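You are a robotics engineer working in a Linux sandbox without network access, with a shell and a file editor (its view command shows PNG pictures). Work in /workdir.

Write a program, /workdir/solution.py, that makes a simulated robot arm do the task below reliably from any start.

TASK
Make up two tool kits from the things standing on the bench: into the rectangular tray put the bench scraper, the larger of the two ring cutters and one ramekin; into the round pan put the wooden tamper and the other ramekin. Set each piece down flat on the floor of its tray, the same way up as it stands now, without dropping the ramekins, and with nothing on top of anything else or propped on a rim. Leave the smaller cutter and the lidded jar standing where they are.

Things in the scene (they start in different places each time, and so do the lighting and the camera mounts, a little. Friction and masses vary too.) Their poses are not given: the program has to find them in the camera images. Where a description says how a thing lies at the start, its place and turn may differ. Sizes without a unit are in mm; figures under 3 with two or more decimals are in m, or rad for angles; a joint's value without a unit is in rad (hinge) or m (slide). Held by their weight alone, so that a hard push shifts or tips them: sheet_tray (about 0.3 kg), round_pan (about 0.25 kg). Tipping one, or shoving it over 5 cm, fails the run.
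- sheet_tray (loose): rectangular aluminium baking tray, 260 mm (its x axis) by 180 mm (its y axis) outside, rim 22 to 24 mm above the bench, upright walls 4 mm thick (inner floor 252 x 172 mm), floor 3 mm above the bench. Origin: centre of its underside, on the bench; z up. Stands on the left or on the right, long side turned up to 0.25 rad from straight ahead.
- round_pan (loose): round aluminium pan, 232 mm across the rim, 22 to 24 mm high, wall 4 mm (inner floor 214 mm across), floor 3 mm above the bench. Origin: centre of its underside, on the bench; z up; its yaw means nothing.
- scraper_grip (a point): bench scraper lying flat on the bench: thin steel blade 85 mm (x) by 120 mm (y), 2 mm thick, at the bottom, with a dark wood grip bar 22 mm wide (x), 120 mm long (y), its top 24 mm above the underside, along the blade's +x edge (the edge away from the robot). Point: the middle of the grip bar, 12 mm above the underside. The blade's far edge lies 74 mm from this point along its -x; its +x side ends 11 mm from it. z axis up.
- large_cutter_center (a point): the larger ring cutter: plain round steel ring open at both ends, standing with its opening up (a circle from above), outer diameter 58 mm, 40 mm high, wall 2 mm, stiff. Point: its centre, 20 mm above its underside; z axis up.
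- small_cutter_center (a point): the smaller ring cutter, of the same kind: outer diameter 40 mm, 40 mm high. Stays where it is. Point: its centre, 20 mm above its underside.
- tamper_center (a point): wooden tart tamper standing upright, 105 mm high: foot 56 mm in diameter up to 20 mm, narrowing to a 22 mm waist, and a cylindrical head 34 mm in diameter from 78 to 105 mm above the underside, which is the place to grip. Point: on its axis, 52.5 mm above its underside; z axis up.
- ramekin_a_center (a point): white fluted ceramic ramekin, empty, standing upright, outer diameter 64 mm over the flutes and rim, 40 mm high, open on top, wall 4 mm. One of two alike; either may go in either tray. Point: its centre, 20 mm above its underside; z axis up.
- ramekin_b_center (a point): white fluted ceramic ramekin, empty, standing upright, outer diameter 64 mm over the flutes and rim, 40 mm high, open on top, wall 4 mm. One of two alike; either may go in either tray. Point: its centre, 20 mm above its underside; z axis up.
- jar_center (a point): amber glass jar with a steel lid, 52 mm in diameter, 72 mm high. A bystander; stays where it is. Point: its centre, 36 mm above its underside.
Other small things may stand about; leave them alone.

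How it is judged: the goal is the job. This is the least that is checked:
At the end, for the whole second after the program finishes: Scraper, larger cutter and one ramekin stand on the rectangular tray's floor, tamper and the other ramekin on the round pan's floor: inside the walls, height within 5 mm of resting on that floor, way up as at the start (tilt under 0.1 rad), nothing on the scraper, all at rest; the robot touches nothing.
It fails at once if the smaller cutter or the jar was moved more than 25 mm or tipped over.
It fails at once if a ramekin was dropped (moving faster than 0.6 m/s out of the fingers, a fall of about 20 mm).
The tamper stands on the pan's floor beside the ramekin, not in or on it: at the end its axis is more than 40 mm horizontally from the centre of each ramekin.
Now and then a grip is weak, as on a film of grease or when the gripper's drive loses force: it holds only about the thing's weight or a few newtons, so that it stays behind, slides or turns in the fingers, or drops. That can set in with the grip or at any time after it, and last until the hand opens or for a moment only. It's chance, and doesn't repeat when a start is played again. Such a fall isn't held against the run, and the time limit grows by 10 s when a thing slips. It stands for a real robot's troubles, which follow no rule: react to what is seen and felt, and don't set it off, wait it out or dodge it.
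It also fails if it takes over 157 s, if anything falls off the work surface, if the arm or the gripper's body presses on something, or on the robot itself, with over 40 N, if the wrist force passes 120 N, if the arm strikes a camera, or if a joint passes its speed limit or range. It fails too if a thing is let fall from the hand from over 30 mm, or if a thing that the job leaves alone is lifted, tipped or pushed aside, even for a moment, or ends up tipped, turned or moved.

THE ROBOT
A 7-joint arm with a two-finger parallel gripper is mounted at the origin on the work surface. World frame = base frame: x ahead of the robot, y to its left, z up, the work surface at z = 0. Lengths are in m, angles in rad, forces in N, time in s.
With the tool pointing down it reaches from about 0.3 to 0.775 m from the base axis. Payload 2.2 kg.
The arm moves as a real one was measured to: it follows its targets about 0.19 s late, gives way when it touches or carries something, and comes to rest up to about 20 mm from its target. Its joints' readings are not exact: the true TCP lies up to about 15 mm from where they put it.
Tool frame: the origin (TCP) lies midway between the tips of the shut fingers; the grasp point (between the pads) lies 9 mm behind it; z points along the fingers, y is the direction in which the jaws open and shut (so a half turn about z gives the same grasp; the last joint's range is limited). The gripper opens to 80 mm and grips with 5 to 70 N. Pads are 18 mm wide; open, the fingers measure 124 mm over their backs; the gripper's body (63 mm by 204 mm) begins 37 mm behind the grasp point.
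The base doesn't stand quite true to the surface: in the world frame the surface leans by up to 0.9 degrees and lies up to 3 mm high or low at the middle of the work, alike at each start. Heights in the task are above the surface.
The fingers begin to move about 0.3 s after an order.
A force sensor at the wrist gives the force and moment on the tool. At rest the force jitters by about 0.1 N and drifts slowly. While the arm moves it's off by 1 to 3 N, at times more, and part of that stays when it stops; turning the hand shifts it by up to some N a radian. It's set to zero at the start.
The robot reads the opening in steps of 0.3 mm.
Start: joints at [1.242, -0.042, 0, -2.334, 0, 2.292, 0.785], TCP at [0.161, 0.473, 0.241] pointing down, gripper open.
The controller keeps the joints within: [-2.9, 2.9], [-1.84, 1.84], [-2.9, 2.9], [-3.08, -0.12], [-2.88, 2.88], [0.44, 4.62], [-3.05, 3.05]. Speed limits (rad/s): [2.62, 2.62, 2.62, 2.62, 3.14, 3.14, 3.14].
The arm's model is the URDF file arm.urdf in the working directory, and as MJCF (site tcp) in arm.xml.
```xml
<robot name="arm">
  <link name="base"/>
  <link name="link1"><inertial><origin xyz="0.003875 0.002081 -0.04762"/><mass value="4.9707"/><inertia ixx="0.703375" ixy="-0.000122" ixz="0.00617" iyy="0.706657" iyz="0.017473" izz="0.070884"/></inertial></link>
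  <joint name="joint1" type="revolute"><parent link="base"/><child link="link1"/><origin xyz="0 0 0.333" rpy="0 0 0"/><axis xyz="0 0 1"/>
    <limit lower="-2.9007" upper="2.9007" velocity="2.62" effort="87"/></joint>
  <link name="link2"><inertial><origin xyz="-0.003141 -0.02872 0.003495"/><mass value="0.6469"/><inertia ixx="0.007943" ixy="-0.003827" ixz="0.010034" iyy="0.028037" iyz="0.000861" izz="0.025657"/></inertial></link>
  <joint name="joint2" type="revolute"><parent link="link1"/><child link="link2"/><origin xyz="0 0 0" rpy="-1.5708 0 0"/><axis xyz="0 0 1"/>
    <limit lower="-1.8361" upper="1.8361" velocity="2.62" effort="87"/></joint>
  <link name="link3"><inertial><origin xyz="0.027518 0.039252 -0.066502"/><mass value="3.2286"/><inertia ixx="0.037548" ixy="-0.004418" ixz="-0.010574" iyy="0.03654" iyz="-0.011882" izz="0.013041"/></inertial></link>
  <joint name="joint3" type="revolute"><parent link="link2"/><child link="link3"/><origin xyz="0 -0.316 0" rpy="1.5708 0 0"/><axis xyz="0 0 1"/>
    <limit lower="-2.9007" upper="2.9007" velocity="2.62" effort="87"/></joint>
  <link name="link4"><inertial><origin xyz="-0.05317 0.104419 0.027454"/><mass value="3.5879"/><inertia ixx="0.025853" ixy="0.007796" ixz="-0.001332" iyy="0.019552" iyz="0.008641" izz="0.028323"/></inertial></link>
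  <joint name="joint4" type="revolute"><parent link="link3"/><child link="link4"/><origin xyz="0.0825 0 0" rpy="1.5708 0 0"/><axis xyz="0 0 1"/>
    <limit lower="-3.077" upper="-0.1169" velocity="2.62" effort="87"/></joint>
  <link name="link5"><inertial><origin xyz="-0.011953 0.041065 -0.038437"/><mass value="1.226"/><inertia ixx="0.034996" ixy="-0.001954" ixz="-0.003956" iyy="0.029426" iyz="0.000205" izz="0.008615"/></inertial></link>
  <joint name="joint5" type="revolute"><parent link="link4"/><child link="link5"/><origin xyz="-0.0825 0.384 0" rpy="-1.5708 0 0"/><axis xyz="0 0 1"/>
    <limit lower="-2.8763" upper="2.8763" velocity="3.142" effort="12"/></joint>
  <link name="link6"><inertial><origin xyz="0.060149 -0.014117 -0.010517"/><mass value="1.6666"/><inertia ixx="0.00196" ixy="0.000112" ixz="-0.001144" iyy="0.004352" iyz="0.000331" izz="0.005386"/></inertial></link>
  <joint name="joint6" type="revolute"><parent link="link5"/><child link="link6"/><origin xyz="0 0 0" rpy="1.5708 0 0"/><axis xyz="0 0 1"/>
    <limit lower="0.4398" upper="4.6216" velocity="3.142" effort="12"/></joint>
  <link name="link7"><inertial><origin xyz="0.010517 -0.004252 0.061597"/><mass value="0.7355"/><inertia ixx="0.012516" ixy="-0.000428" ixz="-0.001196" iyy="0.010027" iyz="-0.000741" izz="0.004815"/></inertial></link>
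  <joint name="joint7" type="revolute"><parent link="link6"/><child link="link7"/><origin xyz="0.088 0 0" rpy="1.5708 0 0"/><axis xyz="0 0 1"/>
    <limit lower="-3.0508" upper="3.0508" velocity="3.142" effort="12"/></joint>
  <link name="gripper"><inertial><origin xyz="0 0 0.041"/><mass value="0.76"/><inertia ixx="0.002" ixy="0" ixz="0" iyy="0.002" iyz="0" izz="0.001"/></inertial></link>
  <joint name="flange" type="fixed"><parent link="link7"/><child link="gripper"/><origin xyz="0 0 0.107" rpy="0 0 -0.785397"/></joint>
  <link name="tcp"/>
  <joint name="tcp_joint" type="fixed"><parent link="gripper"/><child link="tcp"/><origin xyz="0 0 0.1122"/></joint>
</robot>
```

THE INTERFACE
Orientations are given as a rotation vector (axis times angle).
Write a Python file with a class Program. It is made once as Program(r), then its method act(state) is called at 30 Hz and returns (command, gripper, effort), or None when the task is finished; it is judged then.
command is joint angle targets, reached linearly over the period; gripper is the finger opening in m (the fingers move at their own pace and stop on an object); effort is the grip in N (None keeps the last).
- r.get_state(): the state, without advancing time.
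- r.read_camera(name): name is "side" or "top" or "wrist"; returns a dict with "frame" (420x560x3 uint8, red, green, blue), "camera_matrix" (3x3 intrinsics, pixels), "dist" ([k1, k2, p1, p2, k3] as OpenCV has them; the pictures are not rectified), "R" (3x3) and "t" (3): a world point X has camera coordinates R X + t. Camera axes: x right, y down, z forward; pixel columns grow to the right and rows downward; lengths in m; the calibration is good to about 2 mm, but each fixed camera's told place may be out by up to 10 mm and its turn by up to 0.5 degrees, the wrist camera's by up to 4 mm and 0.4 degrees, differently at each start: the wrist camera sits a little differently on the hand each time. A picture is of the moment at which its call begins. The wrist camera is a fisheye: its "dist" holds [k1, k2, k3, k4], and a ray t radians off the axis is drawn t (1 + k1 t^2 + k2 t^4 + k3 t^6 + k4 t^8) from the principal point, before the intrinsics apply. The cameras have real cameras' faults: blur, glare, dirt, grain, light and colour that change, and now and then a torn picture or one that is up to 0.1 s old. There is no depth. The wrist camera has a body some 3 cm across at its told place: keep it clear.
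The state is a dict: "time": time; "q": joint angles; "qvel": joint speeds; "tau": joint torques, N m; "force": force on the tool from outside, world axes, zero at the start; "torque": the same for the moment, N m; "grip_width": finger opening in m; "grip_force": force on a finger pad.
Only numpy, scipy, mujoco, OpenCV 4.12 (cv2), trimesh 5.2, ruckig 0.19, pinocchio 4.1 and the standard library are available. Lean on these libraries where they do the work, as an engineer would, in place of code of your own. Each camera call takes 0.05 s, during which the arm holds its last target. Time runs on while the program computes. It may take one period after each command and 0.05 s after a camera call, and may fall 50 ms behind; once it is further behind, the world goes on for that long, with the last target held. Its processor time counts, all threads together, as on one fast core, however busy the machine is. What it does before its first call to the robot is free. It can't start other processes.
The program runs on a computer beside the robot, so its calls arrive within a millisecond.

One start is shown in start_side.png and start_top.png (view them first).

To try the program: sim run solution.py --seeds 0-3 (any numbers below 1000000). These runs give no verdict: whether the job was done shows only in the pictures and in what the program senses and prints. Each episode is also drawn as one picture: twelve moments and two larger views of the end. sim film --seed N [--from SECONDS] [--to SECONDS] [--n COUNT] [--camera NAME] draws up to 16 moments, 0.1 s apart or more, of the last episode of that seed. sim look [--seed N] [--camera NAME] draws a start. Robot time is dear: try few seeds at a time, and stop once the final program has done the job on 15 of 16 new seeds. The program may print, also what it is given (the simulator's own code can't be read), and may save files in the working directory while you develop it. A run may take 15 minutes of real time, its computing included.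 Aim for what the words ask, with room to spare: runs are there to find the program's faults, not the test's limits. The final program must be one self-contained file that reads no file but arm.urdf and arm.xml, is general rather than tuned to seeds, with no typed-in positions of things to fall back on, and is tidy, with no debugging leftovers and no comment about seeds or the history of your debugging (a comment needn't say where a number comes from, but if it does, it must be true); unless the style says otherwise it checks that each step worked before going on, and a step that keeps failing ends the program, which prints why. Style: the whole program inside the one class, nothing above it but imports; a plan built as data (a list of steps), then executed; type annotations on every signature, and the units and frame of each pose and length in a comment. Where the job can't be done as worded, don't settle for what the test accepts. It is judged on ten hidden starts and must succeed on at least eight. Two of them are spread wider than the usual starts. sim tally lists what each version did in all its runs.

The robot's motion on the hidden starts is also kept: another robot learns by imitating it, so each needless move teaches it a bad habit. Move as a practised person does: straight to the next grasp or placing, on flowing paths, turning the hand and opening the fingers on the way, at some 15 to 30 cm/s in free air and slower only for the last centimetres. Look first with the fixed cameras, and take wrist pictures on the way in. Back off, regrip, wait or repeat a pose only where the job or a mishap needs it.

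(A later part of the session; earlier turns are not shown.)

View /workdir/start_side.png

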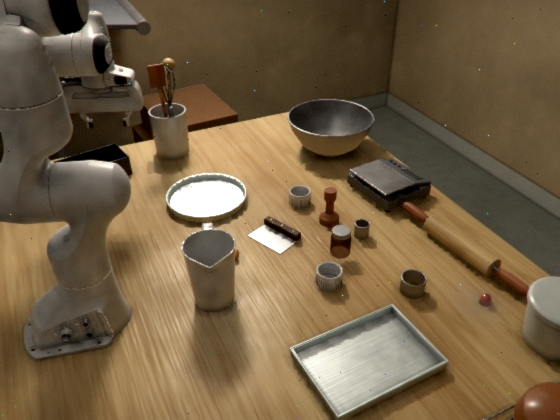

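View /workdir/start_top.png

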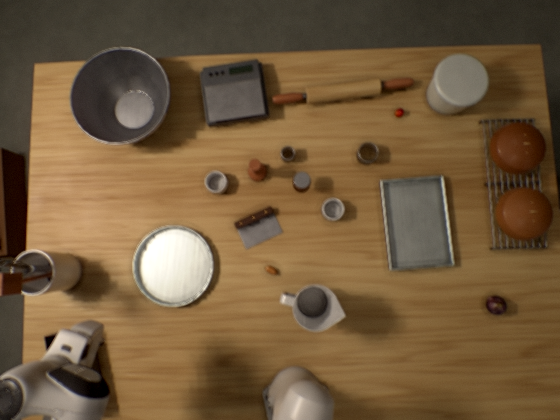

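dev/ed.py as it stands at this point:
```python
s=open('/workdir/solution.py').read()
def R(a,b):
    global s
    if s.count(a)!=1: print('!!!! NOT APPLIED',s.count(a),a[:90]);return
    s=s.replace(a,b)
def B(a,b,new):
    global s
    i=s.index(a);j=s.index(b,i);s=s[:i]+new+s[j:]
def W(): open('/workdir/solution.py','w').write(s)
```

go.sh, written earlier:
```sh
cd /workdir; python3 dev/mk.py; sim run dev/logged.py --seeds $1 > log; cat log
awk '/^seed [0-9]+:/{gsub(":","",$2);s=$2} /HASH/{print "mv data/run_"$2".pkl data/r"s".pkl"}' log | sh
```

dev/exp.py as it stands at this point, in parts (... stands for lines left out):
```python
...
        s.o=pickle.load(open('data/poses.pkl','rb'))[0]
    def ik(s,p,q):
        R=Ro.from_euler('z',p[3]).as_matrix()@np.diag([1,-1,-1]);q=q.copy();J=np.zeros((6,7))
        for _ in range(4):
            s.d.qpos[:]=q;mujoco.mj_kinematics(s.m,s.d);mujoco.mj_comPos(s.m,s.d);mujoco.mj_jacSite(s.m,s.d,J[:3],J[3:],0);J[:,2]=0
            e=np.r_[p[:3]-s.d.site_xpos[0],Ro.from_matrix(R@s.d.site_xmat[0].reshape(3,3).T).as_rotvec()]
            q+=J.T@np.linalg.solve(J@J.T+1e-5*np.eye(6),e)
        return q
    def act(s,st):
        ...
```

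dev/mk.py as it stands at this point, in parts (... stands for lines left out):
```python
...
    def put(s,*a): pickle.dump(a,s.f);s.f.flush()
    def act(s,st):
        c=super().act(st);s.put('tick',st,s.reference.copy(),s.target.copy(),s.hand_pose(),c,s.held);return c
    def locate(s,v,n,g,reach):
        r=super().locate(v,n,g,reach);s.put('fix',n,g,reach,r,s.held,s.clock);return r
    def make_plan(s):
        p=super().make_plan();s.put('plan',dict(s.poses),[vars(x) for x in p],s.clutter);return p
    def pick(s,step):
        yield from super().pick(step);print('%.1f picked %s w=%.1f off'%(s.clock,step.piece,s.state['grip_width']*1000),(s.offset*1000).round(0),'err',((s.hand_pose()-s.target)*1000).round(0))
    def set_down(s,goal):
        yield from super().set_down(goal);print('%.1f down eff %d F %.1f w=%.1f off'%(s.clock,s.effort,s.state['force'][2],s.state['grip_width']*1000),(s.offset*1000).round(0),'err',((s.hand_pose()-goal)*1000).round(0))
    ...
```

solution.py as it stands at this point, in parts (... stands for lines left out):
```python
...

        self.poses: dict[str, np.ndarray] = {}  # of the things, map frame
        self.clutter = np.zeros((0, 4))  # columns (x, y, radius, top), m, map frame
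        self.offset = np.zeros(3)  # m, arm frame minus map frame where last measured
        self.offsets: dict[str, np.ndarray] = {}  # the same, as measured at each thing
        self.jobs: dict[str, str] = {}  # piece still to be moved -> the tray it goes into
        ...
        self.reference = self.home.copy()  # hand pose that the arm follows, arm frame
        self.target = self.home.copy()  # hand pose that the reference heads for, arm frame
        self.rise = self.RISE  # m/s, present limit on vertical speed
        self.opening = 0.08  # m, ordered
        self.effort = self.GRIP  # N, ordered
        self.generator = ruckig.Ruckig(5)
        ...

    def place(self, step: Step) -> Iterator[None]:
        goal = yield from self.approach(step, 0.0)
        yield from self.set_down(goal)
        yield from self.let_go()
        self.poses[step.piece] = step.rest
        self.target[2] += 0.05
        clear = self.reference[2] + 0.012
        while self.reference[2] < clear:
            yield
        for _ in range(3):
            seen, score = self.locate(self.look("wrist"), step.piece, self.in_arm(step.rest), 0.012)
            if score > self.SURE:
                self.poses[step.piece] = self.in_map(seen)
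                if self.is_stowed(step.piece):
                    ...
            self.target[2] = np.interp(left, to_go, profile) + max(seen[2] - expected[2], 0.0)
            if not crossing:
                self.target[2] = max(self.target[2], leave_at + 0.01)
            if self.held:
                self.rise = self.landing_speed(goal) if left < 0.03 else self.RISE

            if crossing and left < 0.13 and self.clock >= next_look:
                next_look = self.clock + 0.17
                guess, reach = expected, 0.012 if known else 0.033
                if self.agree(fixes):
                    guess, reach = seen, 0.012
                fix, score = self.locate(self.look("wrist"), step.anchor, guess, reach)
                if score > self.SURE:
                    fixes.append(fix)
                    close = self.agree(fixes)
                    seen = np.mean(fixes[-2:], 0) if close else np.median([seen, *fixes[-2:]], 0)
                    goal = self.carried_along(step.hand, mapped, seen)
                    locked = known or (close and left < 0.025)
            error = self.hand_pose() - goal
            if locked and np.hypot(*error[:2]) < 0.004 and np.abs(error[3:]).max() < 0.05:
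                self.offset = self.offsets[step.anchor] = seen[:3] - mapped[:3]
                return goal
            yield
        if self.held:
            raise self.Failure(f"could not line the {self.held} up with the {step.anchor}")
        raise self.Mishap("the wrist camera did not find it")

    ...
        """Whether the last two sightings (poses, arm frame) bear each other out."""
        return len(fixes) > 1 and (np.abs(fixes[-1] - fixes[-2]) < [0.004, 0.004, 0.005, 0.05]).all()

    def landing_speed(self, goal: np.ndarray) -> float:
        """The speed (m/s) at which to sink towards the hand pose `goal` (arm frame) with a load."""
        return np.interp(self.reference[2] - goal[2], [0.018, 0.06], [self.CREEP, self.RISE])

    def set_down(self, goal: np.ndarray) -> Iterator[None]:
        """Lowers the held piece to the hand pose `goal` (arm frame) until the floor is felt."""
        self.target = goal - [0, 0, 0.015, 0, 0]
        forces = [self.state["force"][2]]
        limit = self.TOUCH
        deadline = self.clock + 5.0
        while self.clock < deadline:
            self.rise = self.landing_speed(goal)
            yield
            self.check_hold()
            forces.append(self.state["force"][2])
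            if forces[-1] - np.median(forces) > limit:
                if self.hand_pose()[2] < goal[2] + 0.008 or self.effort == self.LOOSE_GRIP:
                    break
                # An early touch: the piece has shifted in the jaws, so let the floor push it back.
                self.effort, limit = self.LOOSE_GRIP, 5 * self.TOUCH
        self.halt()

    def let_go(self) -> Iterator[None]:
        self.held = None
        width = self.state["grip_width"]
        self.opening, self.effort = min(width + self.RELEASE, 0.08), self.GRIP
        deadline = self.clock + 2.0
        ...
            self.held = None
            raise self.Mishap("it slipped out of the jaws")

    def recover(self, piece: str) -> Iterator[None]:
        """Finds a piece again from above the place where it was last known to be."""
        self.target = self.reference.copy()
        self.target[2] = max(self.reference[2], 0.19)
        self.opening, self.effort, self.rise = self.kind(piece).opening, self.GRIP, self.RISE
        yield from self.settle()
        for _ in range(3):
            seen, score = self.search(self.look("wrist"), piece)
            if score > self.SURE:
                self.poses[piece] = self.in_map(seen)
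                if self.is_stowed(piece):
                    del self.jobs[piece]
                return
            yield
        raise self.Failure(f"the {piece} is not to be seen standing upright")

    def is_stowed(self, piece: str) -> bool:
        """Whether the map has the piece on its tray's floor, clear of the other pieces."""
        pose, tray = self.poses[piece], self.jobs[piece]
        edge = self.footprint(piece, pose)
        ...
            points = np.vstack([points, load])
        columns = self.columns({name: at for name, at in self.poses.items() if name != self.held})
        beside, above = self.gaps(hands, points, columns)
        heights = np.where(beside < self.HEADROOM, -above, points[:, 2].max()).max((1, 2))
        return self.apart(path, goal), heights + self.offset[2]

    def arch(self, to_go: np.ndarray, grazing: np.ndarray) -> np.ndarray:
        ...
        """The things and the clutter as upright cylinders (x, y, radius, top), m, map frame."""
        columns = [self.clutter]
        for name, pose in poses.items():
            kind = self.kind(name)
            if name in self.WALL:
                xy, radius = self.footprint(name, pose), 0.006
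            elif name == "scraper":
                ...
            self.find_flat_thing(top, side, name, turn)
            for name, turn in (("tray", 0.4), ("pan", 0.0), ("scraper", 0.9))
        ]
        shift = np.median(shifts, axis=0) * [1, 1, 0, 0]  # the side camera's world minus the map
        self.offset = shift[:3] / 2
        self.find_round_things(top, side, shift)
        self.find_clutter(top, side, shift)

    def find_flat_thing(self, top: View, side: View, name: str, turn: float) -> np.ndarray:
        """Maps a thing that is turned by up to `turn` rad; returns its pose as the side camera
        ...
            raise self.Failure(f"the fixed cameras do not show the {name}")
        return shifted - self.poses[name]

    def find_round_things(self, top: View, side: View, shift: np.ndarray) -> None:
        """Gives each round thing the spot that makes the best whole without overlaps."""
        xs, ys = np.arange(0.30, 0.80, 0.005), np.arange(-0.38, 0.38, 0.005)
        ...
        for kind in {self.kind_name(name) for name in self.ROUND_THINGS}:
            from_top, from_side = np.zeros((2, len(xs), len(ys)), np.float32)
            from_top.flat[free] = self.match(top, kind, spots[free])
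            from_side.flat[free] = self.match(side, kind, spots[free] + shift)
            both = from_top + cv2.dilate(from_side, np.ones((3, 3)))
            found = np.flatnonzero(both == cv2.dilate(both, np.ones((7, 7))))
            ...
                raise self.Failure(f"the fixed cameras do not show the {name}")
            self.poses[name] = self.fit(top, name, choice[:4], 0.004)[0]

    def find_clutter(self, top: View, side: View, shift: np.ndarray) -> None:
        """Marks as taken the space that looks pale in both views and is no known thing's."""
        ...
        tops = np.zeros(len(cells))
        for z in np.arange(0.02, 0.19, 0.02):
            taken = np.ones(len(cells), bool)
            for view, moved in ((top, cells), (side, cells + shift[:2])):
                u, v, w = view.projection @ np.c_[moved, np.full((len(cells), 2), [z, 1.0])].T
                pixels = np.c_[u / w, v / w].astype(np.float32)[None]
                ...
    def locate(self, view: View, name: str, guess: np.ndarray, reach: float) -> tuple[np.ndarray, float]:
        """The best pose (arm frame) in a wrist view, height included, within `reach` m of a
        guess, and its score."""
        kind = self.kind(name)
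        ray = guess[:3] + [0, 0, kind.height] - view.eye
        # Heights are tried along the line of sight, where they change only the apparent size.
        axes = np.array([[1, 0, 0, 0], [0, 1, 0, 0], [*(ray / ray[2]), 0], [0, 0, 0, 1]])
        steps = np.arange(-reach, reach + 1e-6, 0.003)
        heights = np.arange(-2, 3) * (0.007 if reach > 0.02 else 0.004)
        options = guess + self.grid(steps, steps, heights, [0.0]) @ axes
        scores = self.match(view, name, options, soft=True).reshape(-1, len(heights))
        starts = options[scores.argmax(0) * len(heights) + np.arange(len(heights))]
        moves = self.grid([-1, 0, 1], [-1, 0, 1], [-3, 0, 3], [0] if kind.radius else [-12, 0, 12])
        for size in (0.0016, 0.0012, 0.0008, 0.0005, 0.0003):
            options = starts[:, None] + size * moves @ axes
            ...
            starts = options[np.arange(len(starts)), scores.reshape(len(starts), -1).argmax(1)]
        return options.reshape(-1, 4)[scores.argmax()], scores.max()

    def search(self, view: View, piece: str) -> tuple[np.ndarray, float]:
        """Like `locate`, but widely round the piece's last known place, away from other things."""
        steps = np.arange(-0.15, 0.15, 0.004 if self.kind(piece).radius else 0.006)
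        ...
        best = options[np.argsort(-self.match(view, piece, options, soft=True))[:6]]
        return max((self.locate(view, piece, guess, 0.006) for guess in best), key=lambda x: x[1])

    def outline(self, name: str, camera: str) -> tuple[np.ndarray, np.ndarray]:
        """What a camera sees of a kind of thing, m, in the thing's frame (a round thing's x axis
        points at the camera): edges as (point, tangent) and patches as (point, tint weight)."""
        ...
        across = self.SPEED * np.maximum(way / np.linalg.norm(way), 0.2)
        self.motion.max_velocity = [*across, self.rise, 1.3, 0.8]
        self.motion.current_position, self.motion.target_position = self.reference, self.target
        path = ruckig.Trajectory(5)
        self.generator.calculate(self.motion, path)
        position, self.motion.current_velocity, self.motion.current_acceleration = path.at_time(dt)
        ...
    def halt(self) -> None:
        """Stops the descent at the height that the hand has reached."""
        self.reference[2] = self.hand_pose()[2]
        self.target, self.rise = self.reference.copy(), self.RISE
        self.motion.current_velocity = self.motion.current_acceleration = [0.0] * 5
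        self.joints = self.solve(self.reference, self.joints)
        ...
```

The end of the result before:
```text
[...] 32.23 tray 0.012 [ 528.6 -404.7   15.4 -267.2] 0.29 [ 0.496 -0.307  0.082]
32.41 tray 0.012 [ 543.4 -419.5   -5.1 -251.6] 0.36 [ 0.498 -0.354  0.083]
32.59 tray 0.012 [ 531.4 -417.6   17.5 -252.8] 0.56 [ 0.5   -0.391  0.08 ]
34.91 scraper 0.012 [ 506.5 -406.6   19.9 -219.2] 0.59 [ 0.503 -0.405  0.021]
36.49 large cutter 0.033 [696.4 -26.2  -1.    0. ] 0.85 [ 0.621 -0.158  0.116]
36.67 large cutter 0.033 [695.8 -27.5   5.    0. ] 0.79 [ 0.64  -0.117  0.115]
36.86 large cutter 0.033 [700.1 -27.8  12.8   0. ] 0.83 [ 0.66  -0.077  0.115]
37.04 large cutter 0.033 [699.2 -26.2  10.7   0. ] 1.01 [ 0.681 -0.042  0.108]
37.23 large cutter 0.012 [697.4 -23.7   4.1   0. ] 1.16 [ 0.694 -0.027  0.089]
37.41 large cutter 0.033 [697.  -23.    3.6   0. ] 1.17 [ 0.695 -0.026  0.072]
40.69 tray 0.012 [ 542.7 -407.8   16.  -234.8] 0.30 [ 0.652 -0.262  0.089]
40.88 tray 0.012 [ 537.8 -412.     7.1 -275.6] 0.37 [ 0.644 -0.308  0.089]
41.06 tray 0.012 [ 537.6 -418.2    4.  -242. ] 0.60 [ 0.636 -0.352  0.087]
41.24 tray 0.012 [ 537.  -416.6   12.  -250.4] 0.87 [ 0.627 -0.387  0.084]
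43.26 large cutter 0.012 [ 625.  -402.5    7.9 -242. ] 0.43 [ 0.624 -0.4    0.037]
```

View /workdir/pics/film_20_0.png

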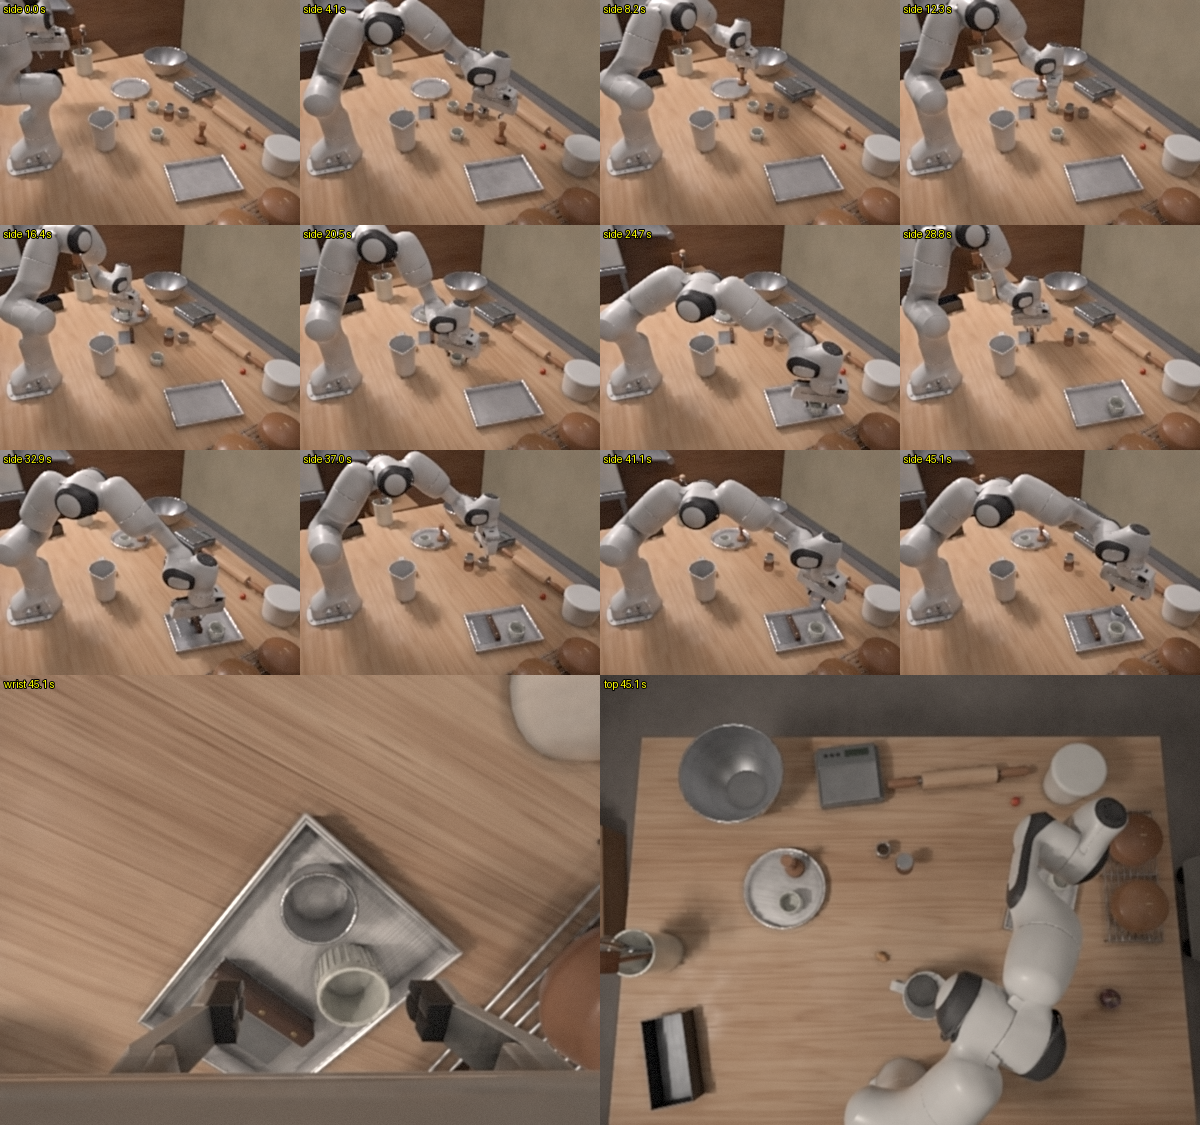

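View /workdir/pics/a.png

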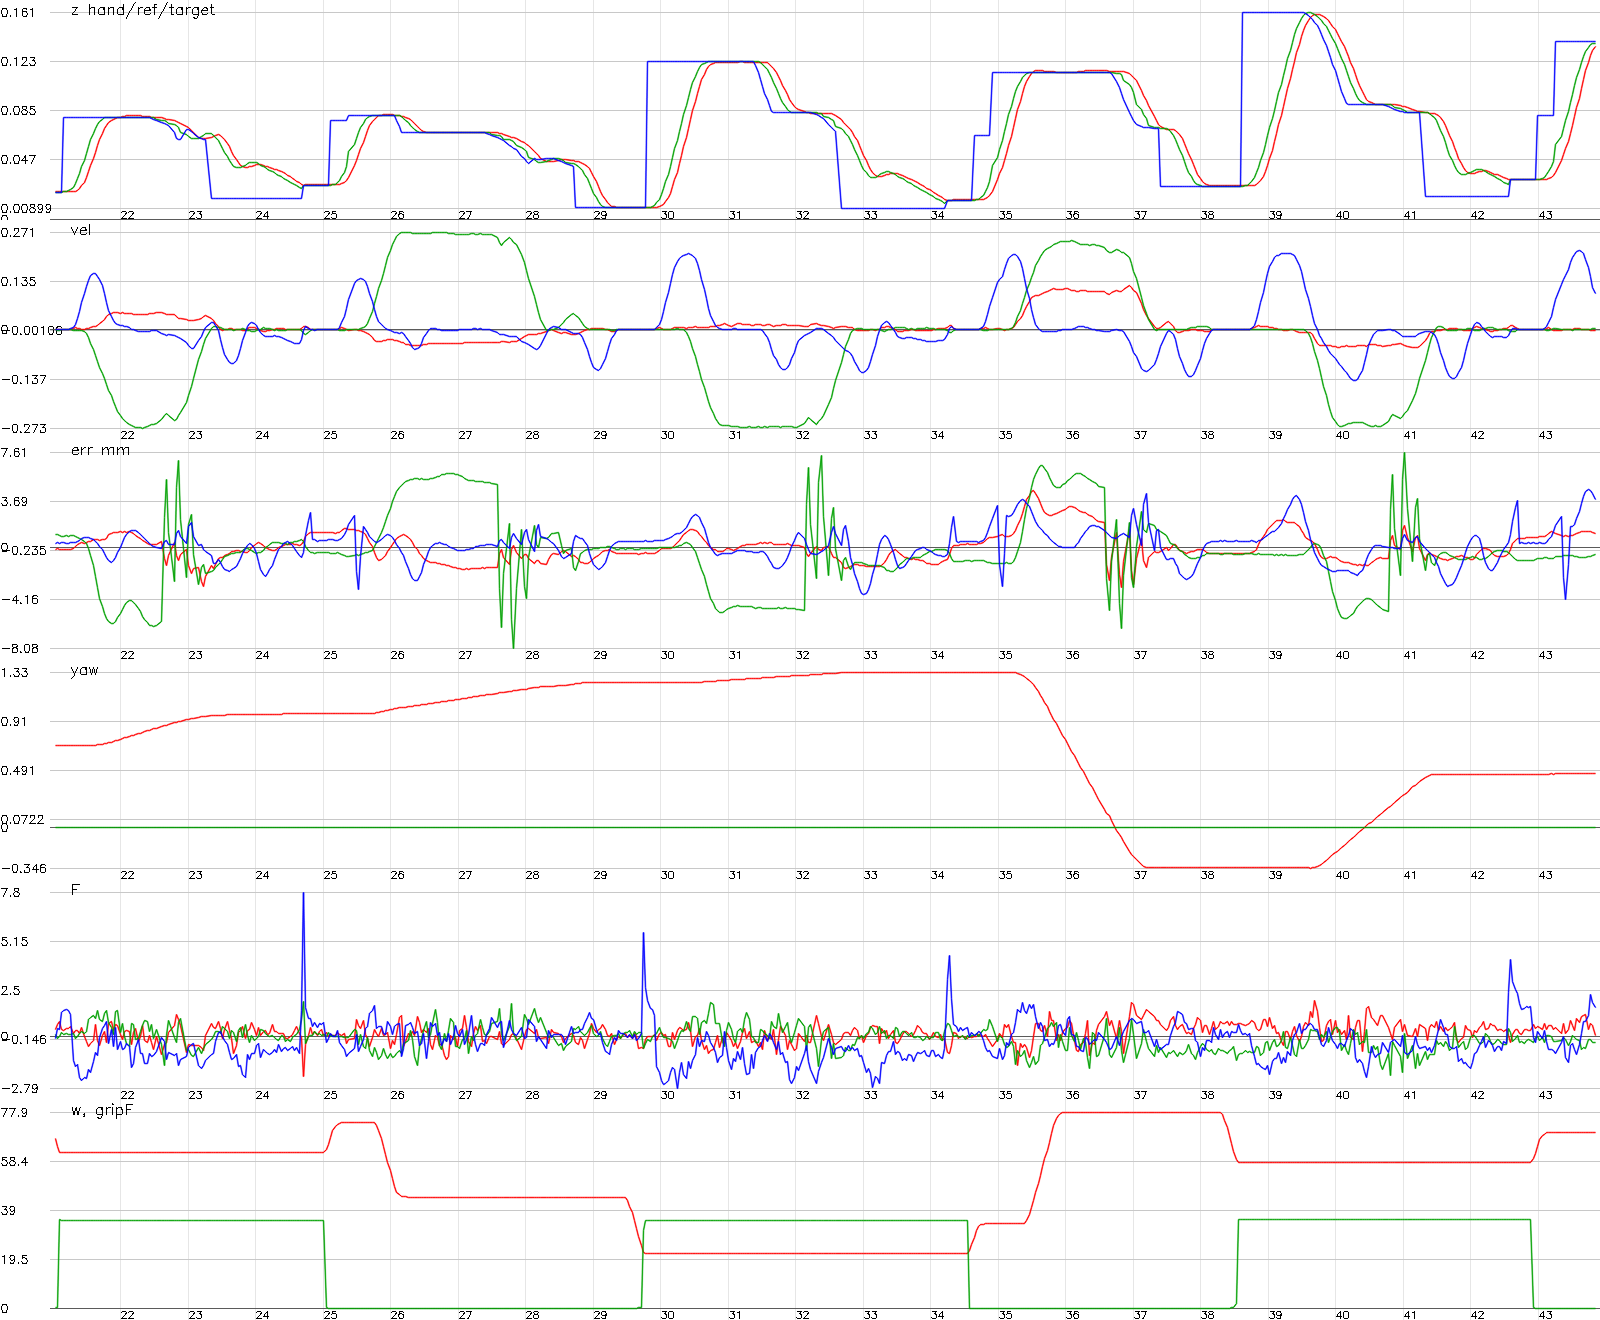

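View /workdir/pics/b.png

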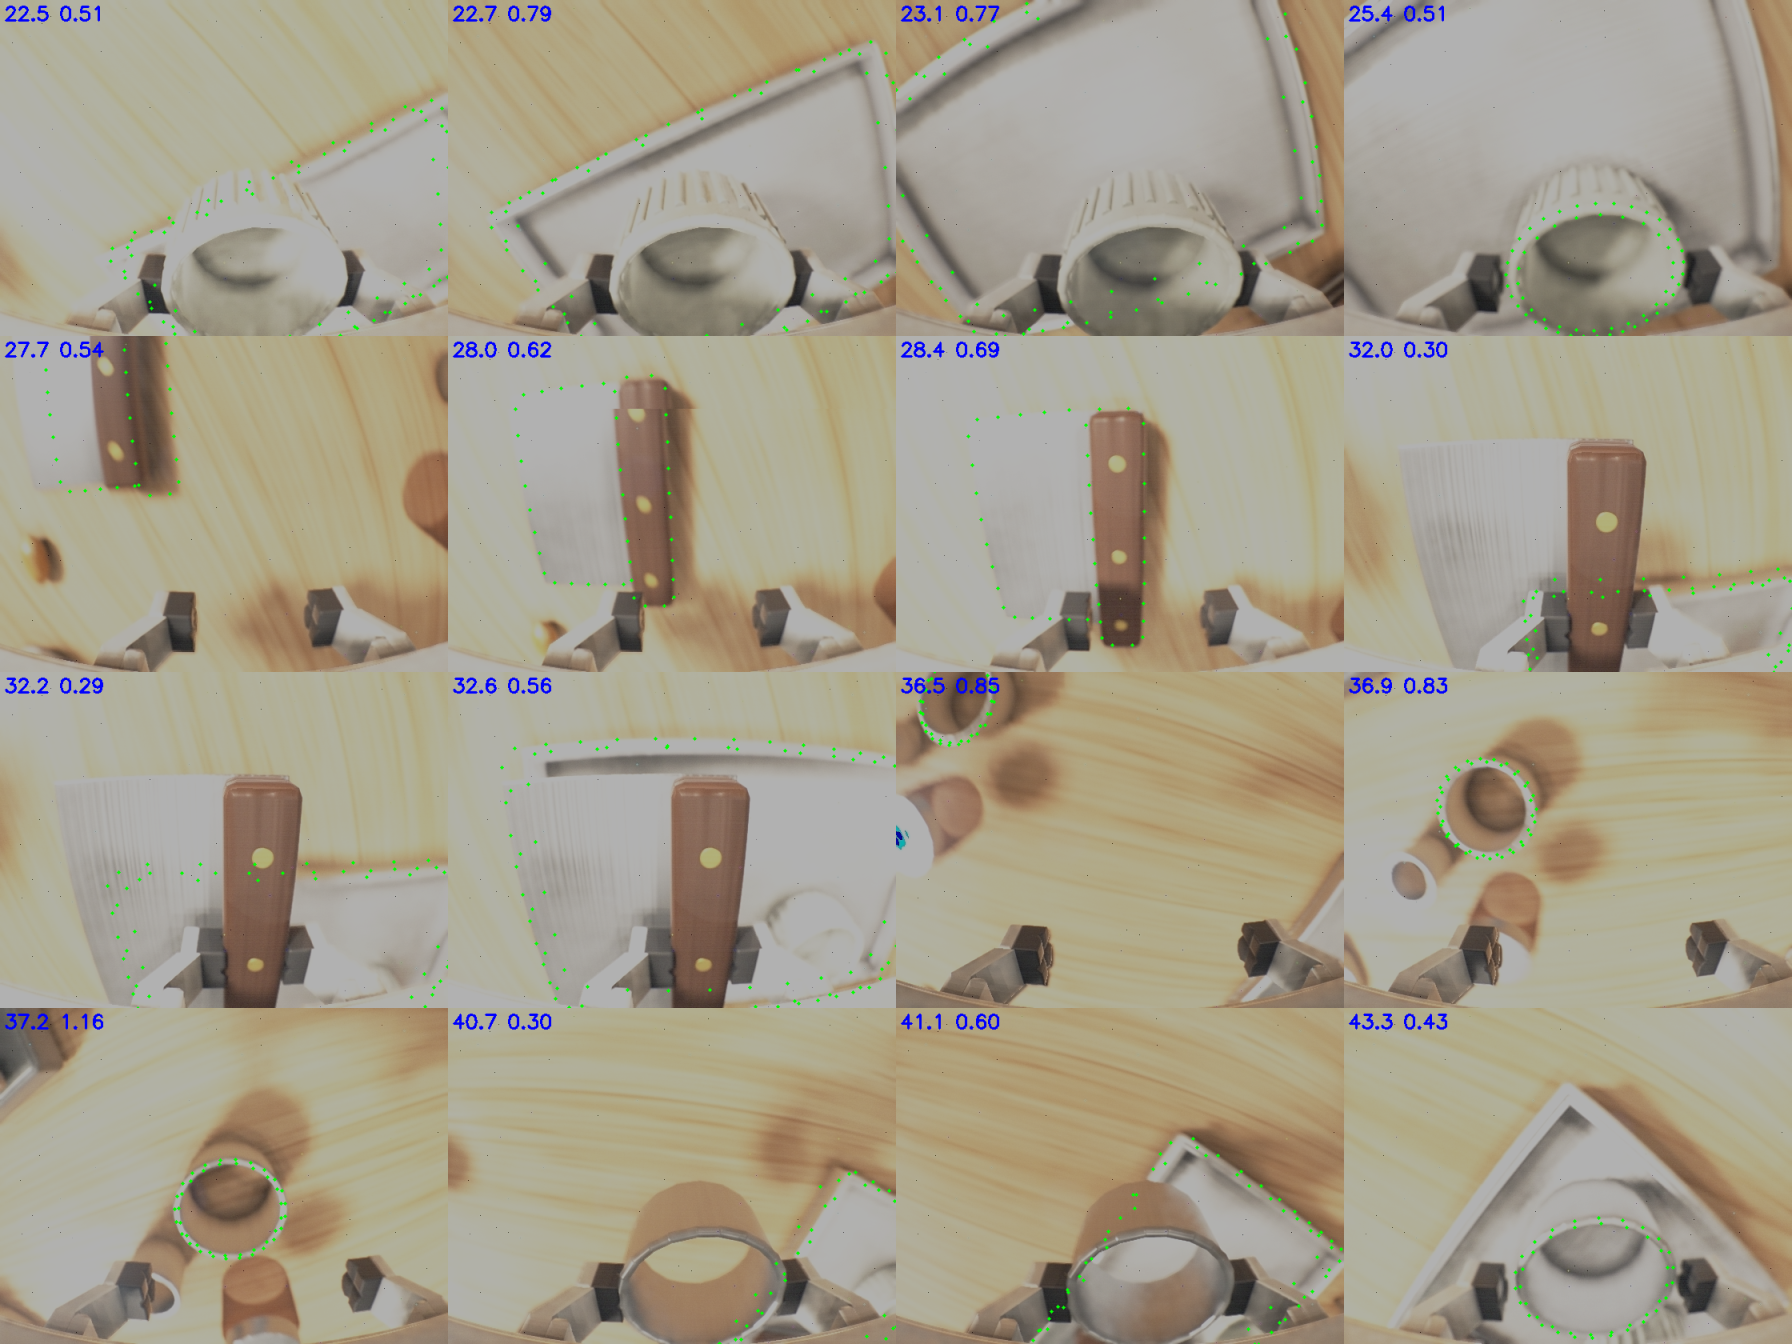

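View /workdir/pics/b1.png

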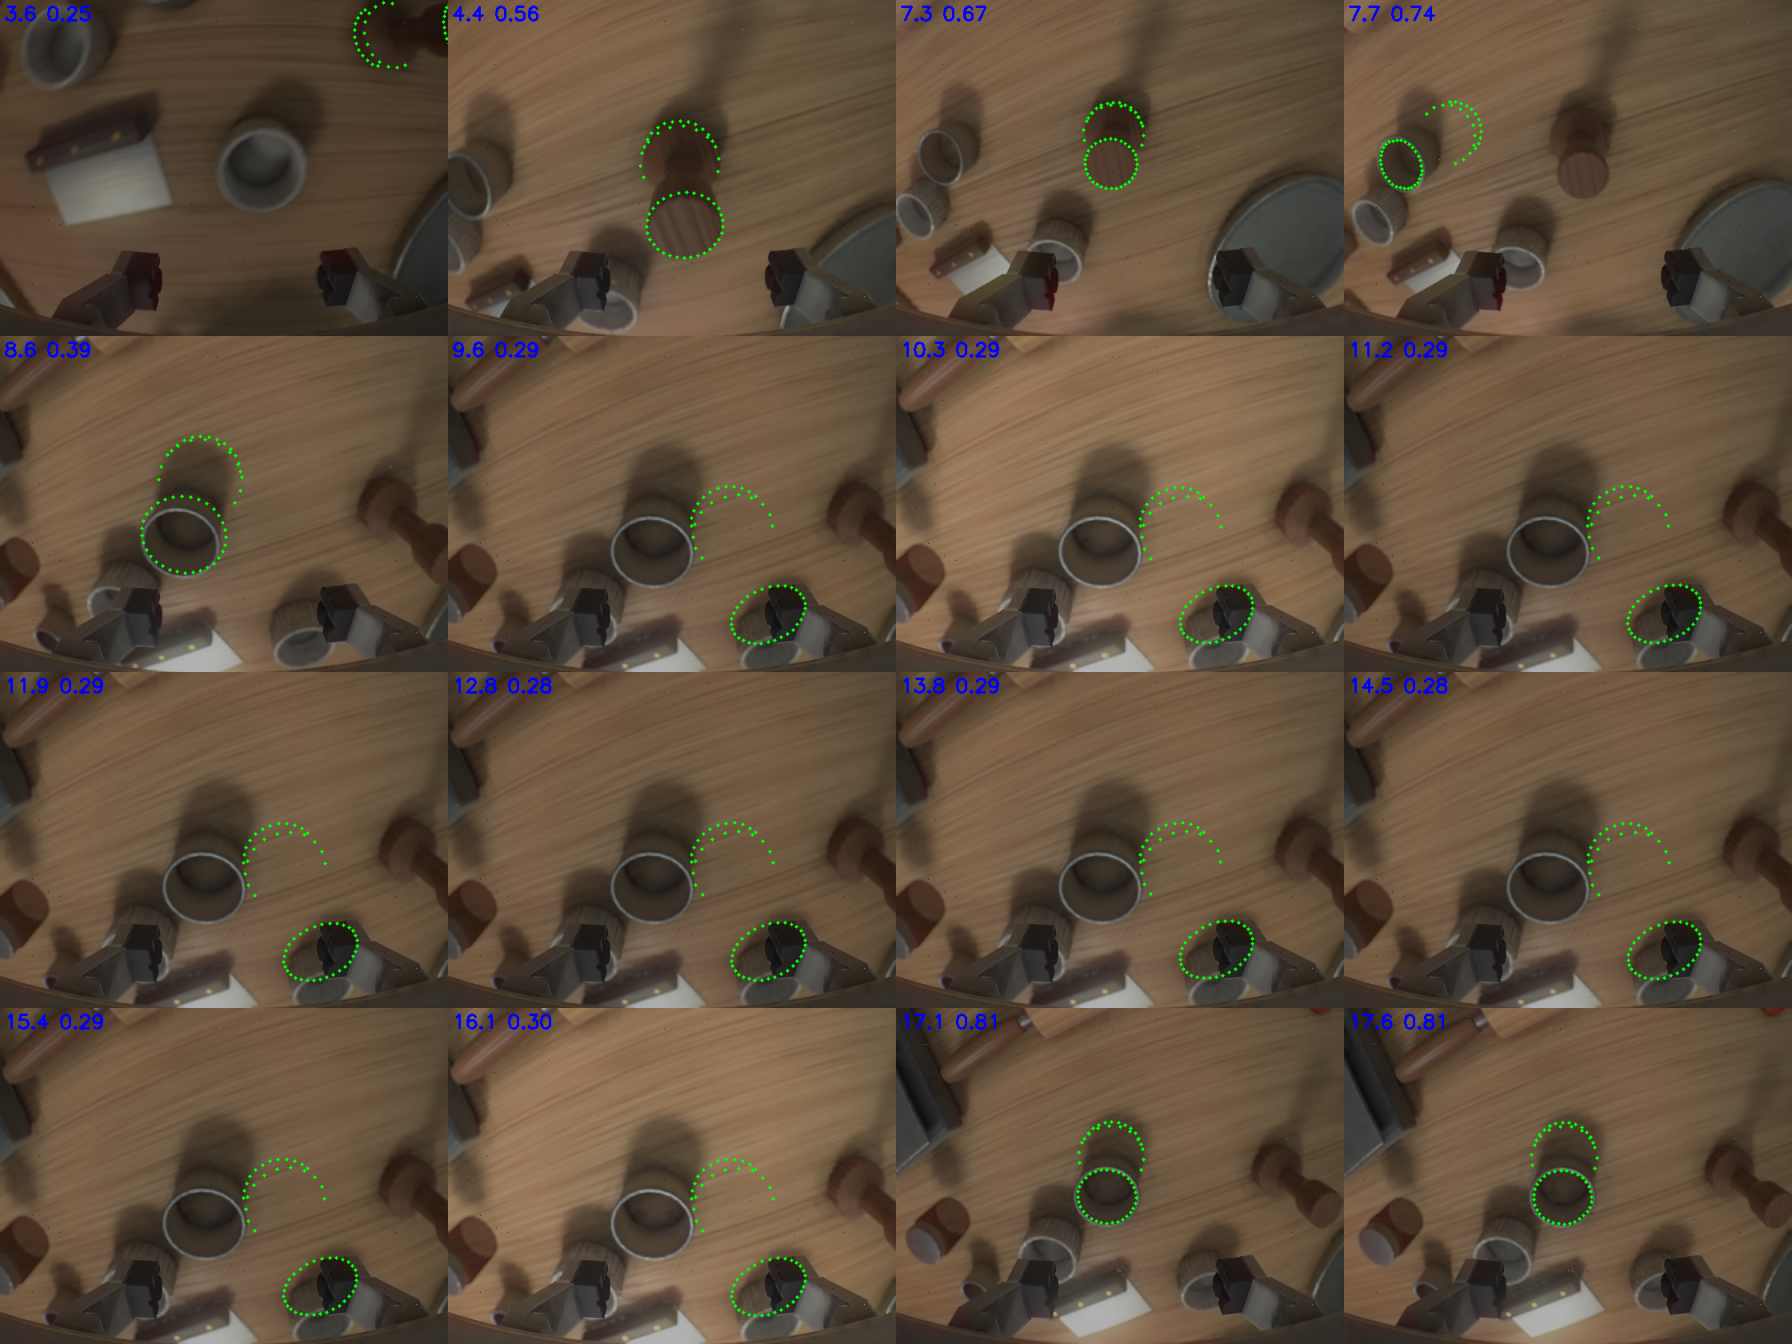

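```bash
cd /workdir/dev; python3 - <<'E'
from ed import *
import ed
# landing
B("    def landing_speed(","    def let_go(",'''    def set_down(self, goal: np.ndarray) -> Iterator[None]:
        """Lowers the held piece to the hand pose `goal` (arm frame) until the floor is felt."""
        slow_from = goal[2] + 0.014
        self.target, self.arrival = np.r_[goal[:2], slow_from, goal[3:]], -self.CREEP
        forces = [self.state["force"][2]]
        limit = self.TOUCH
        deadline = self.clock + 5.0
        while self.clock < deadline:
            if self.reference[2] < slow_from + 0.002:
                self.target[2], self.arrival, self.rise = goal[2] - 0.025, 0.0, self.CREEP
            yield
            self.check_hold()
            forces.append(self.state["force"][2])
            if forces[-1] - np.median(forces) > limit:
                if self.hand_pose()[2] < goal[2] + 0.008 or self.effort == self.LOOSE_GRIP:
                    break
                # An early touch: the piece has shifted in the jaws, so let the floor push it back.
                self.effort, limit = self.LOOSE_GRIP, 5 * self.TOUCH
        self.halt()

''')
R('''            if self.held:
                self.rise = self.landing_speed(goal) if left < 0.03 else self.RISE
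''','')
R("        self.opening = 0.08  #","        self.arrival = 0.0  # m/s, vertical speed to have on reaching the target\n        self.opening = 0.08  #")
R("        path = ruckig.Trajectory(5)","        self.motion.target_velocity = [0.0, 0.0, self.arrival, 0.0, 0.0]\n        path = ruckig.Trajectory(5)")
R("self.target, self.rise = self.reference.copy(), self.RISE","self.target, self.rise, self.arrival = self.reference.copy(), self.RISE, 0.0")
R('''        yield from self.set_down(goal)
        yield from self.let_go()
''','''        yield from self.set_down(goal)
        sunk = self.reference[2] - goal[2]
        if sunk < 0.008:
            self.offset[2] += sunk
        yield from self.let_go()
''')
R('''        for _ in range(3):
            seen, score = self.locate(self.look("wrist"), step.piece, self.in_arm(step.rest), 0.012)
''','''        for _ in range(4):
            view = self.look("wrist")
            seen, score = self.locate(view, step.piece, self.in_arm(step.rest), 0.012, 0.008)
''')
R('''                guess, reach = expected, 0.012 if known else 0.033
                if self.agree(fixes):
                    guess, reach = seen, 0.012
                fix, score = self.locate(self.look("wrist"), step.anchor, guess, reach)
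                if score > self.SURE:
''','''                if known:
                    bounds, sure = (expected, 0.012, 0.0), 1.4 * self.SURE
                else:
                    bounds = (seen, 0.012, 0.008) if self.agree(fixes) else (expected, 0.033, 0.014)
                    sure = self.SURE
                fix, score = self.locate(self.look("wrist"), step.anchor, *bounds)
                if score > sure:
''')
R('''            error = self.hand_pose() - goal
            if locked and np.hypot(*error[:2]) < 0.004 and np.abs(error[3:]).max() < 0.05:
''','''            on_course = self.apart(self.hand_pose(), goal) < 0.004 + 2 * left
            turned = np.abs(self.reference - goal)[3:].max() < 0.05
            if locked and left < 0.006 and on_course and turned:
''')
B("    def locate(",'        kind = self.kind(name)\n        ray','''    def locate(
        self, view: View, name: str, guess: np.ndarray, reach: float, depth: float
    ) -> tuple[np.ndarray, float]:
        """The best pose (arm frame) in a wrist view, about `reach` m across and `depth` m up or
        down from a guess at most, and its score."""
''')
R("heights = np.arange(-2, 3) * (0.007 if reach > 0.02 else 0.004)","heights = np.linspace(-depth, depth, 5 if depth else 1)")
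R("        moves = self.grid([-1, 0, 1], [-1, 0, 1], [-3, 0, 3], [0] if kind.radius else [-12, 0, 12])","""        unit = np.array([-1, 0, 1])
        moves = self.grid(unit, unit, 3 * unit if depth else [0], [0] if kind.radius else 12 * unit)""")
R("        heights = np.where(beside < self.HEADROOM, -above, points[:, 2].max()).max((1, 2))\n        return self.apart(path, goal), heights",'''        to_go = self.apart(path, goal)
        berth = np.minimum(0.013 + 0.3 * np.minimum(to_go, to_go[::-1]), self.HEADROOM)
        heights = np.where(beside < berth[:, None, None], -above, points[:, 2].max()).max((1, 2))
        return to_go, heights''')
B("    def recover(","    def is_stowed(",'''    def recover(self, piece: str) -> Iterator[None]:
        """Finds a piece again: from where the hand is, and failing that from higher up."""
        self.target = self.reference.copy()
        self.opening, self.effort = self.kind(piece).opening, self.GRIP
        self.rise, self.arrival = self.RISE, 0.0
        for height in (self.kind(piece).height + 0.05, 0.2, 0.28):
            self.target[2] = max(self.target[2], height + self.offset[2])
            yield from self.settle()
            pose = self.search(piece)
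            if pose is not None:
                self.poses[piece] = pose
                self.offsets.pop(piece, None)
                if self.is_stowed(piece):
                    del self.jobs[piece]
                return
        raise self.Failure(f"the {piece} is not to be seen standing upright")

''')
B("    def search(","    def outline(",'''    def search(self, piece: str) -> np.ndarray | None:
        """The pose (map frame) at which the wrist and side cameras show a lost piece, if any."""
        wrist, side, kind = self.look("wrist"), self.look("side"), self.kind(piece)
        steps = np.arange(-0.18, 0.18, 0.004 if kind.radius else 0.007)
        yaws = [0.0] if kind.radius else np.arange(-1.2, 1.21, 0.15)
        options = self.poses[piece] * [1, 1, 0, 1] + self.grid(steps, steps, [0.0], yaws)
        eye = wrist.eye - self.offset
        for name in set(self.ROUND_THINGS) - {piece}:
            # Leave out spots where another thing is, or where its top would pass for the piece's.
            other = self.poses[name]
            scale = (eye[2] - kind.height) / (eye[2] - self.kind(name).height)
            options = options[self.apart(options, other) > 0.03]
            options = options[self.apart(options, eye + scale * (other[:3] - eye)) > 0.02]
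        scores = self.match(wrist, piece, self.in_arm(options), soft=True)
        found = []
        for _ in range(6):
            rough = options[scores.argmax()]
            scores[self.apart(options, rough) < 0.01] = -np.inf
            seen, from_wrist = self.locate(wrist, piece, self.in_arm(rough), 0.006, 0.008)
            from_side = self.fit(side, piece, self.in_map(seen) + self.side_shift, 0.008)[1]
            if from_wrist > self.SURE and from_wrist + from_side > 2.5 * self.SURE:
                found.append((from_wrist + from_side, self.in_map(seen)))
        return max(found, key=lambda option: option[0])[1] if found else None

''')
R('''        shift = np.median(shifts, axis=0) * [1, 1, 0, 0]  # the side camera's world minus the map
        self.offset = shift[:3] / 2
        self.find_round_things(top, side, shift)
        self.find_clutter(top, side, shift)
''','''        self.side_shift = np.median(shifts, axis=0) * [1, 1, 0, 0]
        self.offset = self.side_shift[:3] / 2
        self.find_round_things(top, side)
        self.find_clutter(top, side)
''')
ed.s=ed.s.replace("side: View, shift: np.ndarray)","side: View)")
R("spots[free] + shift","spots[free] + self.side_shift");R("cells + shift[:2]","cells + self.side_shift[:2]")
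R("        self.offset = np.zeros(3)","        self.side_shift = np.zeros(4)  # a pose as the side camera has it minus the map's\n        self.offset = np.zeros(3)")
W()
E
sed -i 's/def locate(s,v,n,g,reach):/def locate(s,v,n,g,reach,dp):/; s/super().locate(v,n,g,reach)/super().locate(v,n,g,reach,dp)/' mk.py; time sh go.sh 1-4
```

```text
seed 1: ran (41.09 s, 0.79 s of it while the program computed)
  peaks (forces smoothed over 0.04 s; joint_speed as a share of its limit): {'wrist_N': 7.03, 'joint_speed': 0.35}
  printed:
    HASH 4b1866
    5.9 picked tamper w=33.1 off [ 13. -25.  -2.] err [-0. -1. -0.  4. -2.]
    9.0 down eff 35 F 2.9 w=33.1 off [ 10. -26.   7.] err [ 1.  1. -9. -2.  3.]
          seen-slot [-0.  2.  1.  0.]
    12.4 picked ramekin 1 w=62.0 off [ 12. -20.  -1.] err [-1.  0.  0.  2. -1.]
    15.2 down eff 35 F 3.9 w=62.0 off [ 10. -23.  -2.] err [ 0. -0.  2.  2.  2.]
          seen-slot [ 1.  0. -1.  0.]
    19.2 picked ramekin 2 w=62.0 off [ 16. -21.   2.] err [-0.  1.  0. -4. -0.]
    23.1 down eff 35 F 4.0 w=62.0 off [ 14. -13.   9.] err [ 1. -0. -4.  2.  2.]
    24.1 s, place ramekin 2: it does not stand on the floor of the tray.
    28.1 picked large cutter w=57.0 off [ 19. -22.   4.] err [-0. -0. -0. -3. -1.]
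    31.6 down eff 35 F 15.6 w=57.0 off [ 16. -18.   5.] err [-0. -0.  1. -1.  0.]
          seen-slot [-0.  2. -0.  0.]
    34.9 picked scraper w=21.7 off [ 15. -21.   1.] err [-1.  0. -0. -1.  0.]
    38.4 down eff 35 F 2.0 w=21.7 off [ 16. -18.   5.] err [-1.  1. -2. -0.  0.]
          seen-slot [  1.   2. -12.  -1.]
    Both kits are made up after 39.8 s.
seed 2: ran (41.07 s, 0.33 s of it while the program computed)
  peaks (forces smoothed over 0.04 s; joint_speed as a share of its limit): {'wrist_N': 8.22, 'joint_speed': 0.34}
  printed:
    HASH 1e43a7
    4.6 picked tamper w=33.1 off [ -3. -12.  -1.] err [ 0. -0.  0.  1. -1.]
    7.4 down eff 35 F 9.7 w=33.1 off [ 1. -9.  0.] err [-0. -2. -1.  0.  0.]
          seen-slot [ 1. -5.  0.  0.]
    11.1 picked ramekin 2 w=60.4 off [ -6. -13.  -1.] err [-0. -1. -1.  1. -1.]
    14.4 down eff 35 F 7.9 w=60.4 off [  2. -10.  -1.] err [-1. -1. -1. -6. -0.]
          seen-slot [ 3. -2. -2.  0.]
    18.1 picked ramekin 1 w=60.7 off [ -6. -11.   1.] err [-0.  1.  1.  3. -2.]
    21.4 down eff 35 F 1.9 w=60.7 off [-9. -9.  6.] err [-0. -0. -3.  1.  1.]
          seen-slot [-7.  0. -8.  0.]
    25.9 picked large cutter w=57.0 off [-7. -6.  1.] err [-1.  1.  0. -3. -1.]
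    30.2 down eff 35 F 11.2 w=57.0 off [-7. -4.  3.] err [-1. -1. -1.  3.  0.]
          seen-slot [-2. -1.  0.  0.]
    34.3 picked scraper w=21.7 off [-5. -2. -1.] err [-1.  0.  1. -2. -0.]
    38.4 down eff 35 F 2.6 w=21.7 off [-7. -4.  2.] err [ 0.  0. -0.  5.  0.]
          seen-slot [ -3.  -1. -10.   8.]
    Both kits are made up after 39.7 s.
seed 3: ran (39.83 s, 0.18 s of it while the program computed)
  peaks (forces smoothed over 0.04 s; joint_speed as a share of its limit): {'wrist_N': 8.2, 'joint_speed': 0.29}
  printed:
    HASH 9be80e
    5.2 picked tamper w=33.1 off [ 6. -0. -1.] err [-1. -1. -1.  2. -2.]
    9.2 down eff 35 F 6.7 w=33.1 off [5. 0. 9.] err [ -0.   0. -11.  -1.   1.]
          seen-slot [ 2. -3.  2.  0.]
    12.4 picked ramekin 1 w=61.7 off [ 2. -4.  1.] err [ 0.  1.  0.  3. -2.]
    15.1 down eff 35 F 5.2 w=61.7 off [ 3. -1. -2.] err [1. 0. 3. 3. 3.]
          seen-slot [-1. -1. -1.  0.]
    19.6 picked ramekin 2 w=62.0 off [7. 1. 2.] err [-1.  1.  0. -6. -1.]
    23.1 down eff 35 F 7.7 w=62.0 off [14.  7.  8.] err [ 0. -1. -4. -2. -0.]
          seen-slot [ 1. -2. -2.  0.]
    27.2 picked large cutter w=57.8 off [7. 0. 4.] err [-1.  1. -1.  5. -2.]
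    30.3 down eff 35 F 14.0 w=57.8 off [14.  4.  4.] err [ 1. -1.  1. -8.  1.]
          seen-slot [ 4. -1.  1.  0.]
    33.8 picked scraper w=21.7 off [9. 0. 1.] err [-1.  1.  0.  7.  1.]
    37.2 down eff 35 F 1.5 w=21.7 off [14.  4.  4.] err [-1.  1. -1. -4.  0.]
          seen-slot [ 4.  2. -7.  4.]
    Both kits are made up after 38.5 s.
seed 4: ran (48.3 s, 0.27 s of it while the program computed)
  peaks (forces smoothed over 0.04 s; joint_speed as a share of its limit): {'wrist_N': 20.54, 'joint_speed': 0.34}
  printed:
    HASH 74d205
    4.9 picked tamper w=33.1 off [18. -7.  0.] err [-0. -1. -0.  3. -1.]
    8.5 down eff 35 F 3.2 w=33.1 off [ 16. -18.   4.] err [ 0.  1. -4. -4.  1.]
          seen-slot [-1. -1. -4.  0.]
    11.8 picked ramekin 1 w=59.9 off [ 15. -12.  -4.] err [-0.  1.  1.  5. -2.]
    15.2 down eff 35 F 6.0 w=59.9 off [ 13. -17.  -0.] err [-0. -1. -3.  6.  1.]
          seen-slot [-2. -3. -2.  0.]
    19.7 picked ramekin 2 w=61.7 off [16. -1. -3.] err [-1.  1. -0. -4. -1.]
    23.8 down eff 5 F 21.4 w=60.7 off [ 16.   1. -10.] err [ 3.  2. -7. -3. 10.]
          seen-slot [ 3. -4. 10.  0.]
    27.8 picked large cutter w=58.0 off [ 9. -2. -1.] err [-2.  0.  0. -1. -2.]
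    28.2 s, place large cutter: it slipped out of the jaws.
    30.6 picked large cutter w=56.4 off [ 15.   1. -17.] err [-0. -1.  0.  2. -1.]
    33.5 down eff 5 F 47.2 w=56.7 off [ 17.  -3. -17.] err [ 1.  2. -0. -2.  6.]
    34.5 s, place large cutter: it does not stand on the floor of the tray.
    36.7 picked large cutter w=56.4 off [ 17.  -3. -17.] err [-1. -2. -1.  2. -4.]
    38.5 down eff 5 F 18.5 w=56.7 off [ 17.  -3. -17.] err [2. 1. 0. 4. 9.]
    39.5 s, place large cutter: it does not stand on the floor of the tray.
    43.6 picked large cutter w=58.3 off [ 17.  -3. -17.] err [-1. -0.  0. -8. -2.]
    45.9 down eff 5 F 47.1 w=58.8 off [ 17.  -3. -17.] err [ 3.  1. -0.  7.  9.]
    47.0 s, place large cutter: it does not stand on the floor of the tray.
    Stopped: the large cutter failed 4 times.
seed 1 drawn, picture: /workdir/pics/film_24_1.png
seed 2 drawn, picture: /workdir/pics/film_24_2.png
seed 3 drawn, picture: /workdir/pics/film_24_3.png
seed 4 drawn, picture: /workdir/pics/film_24_4.png
4 run

real	3m48.259s
user	0m0.121s
sys	0m0.041s
```

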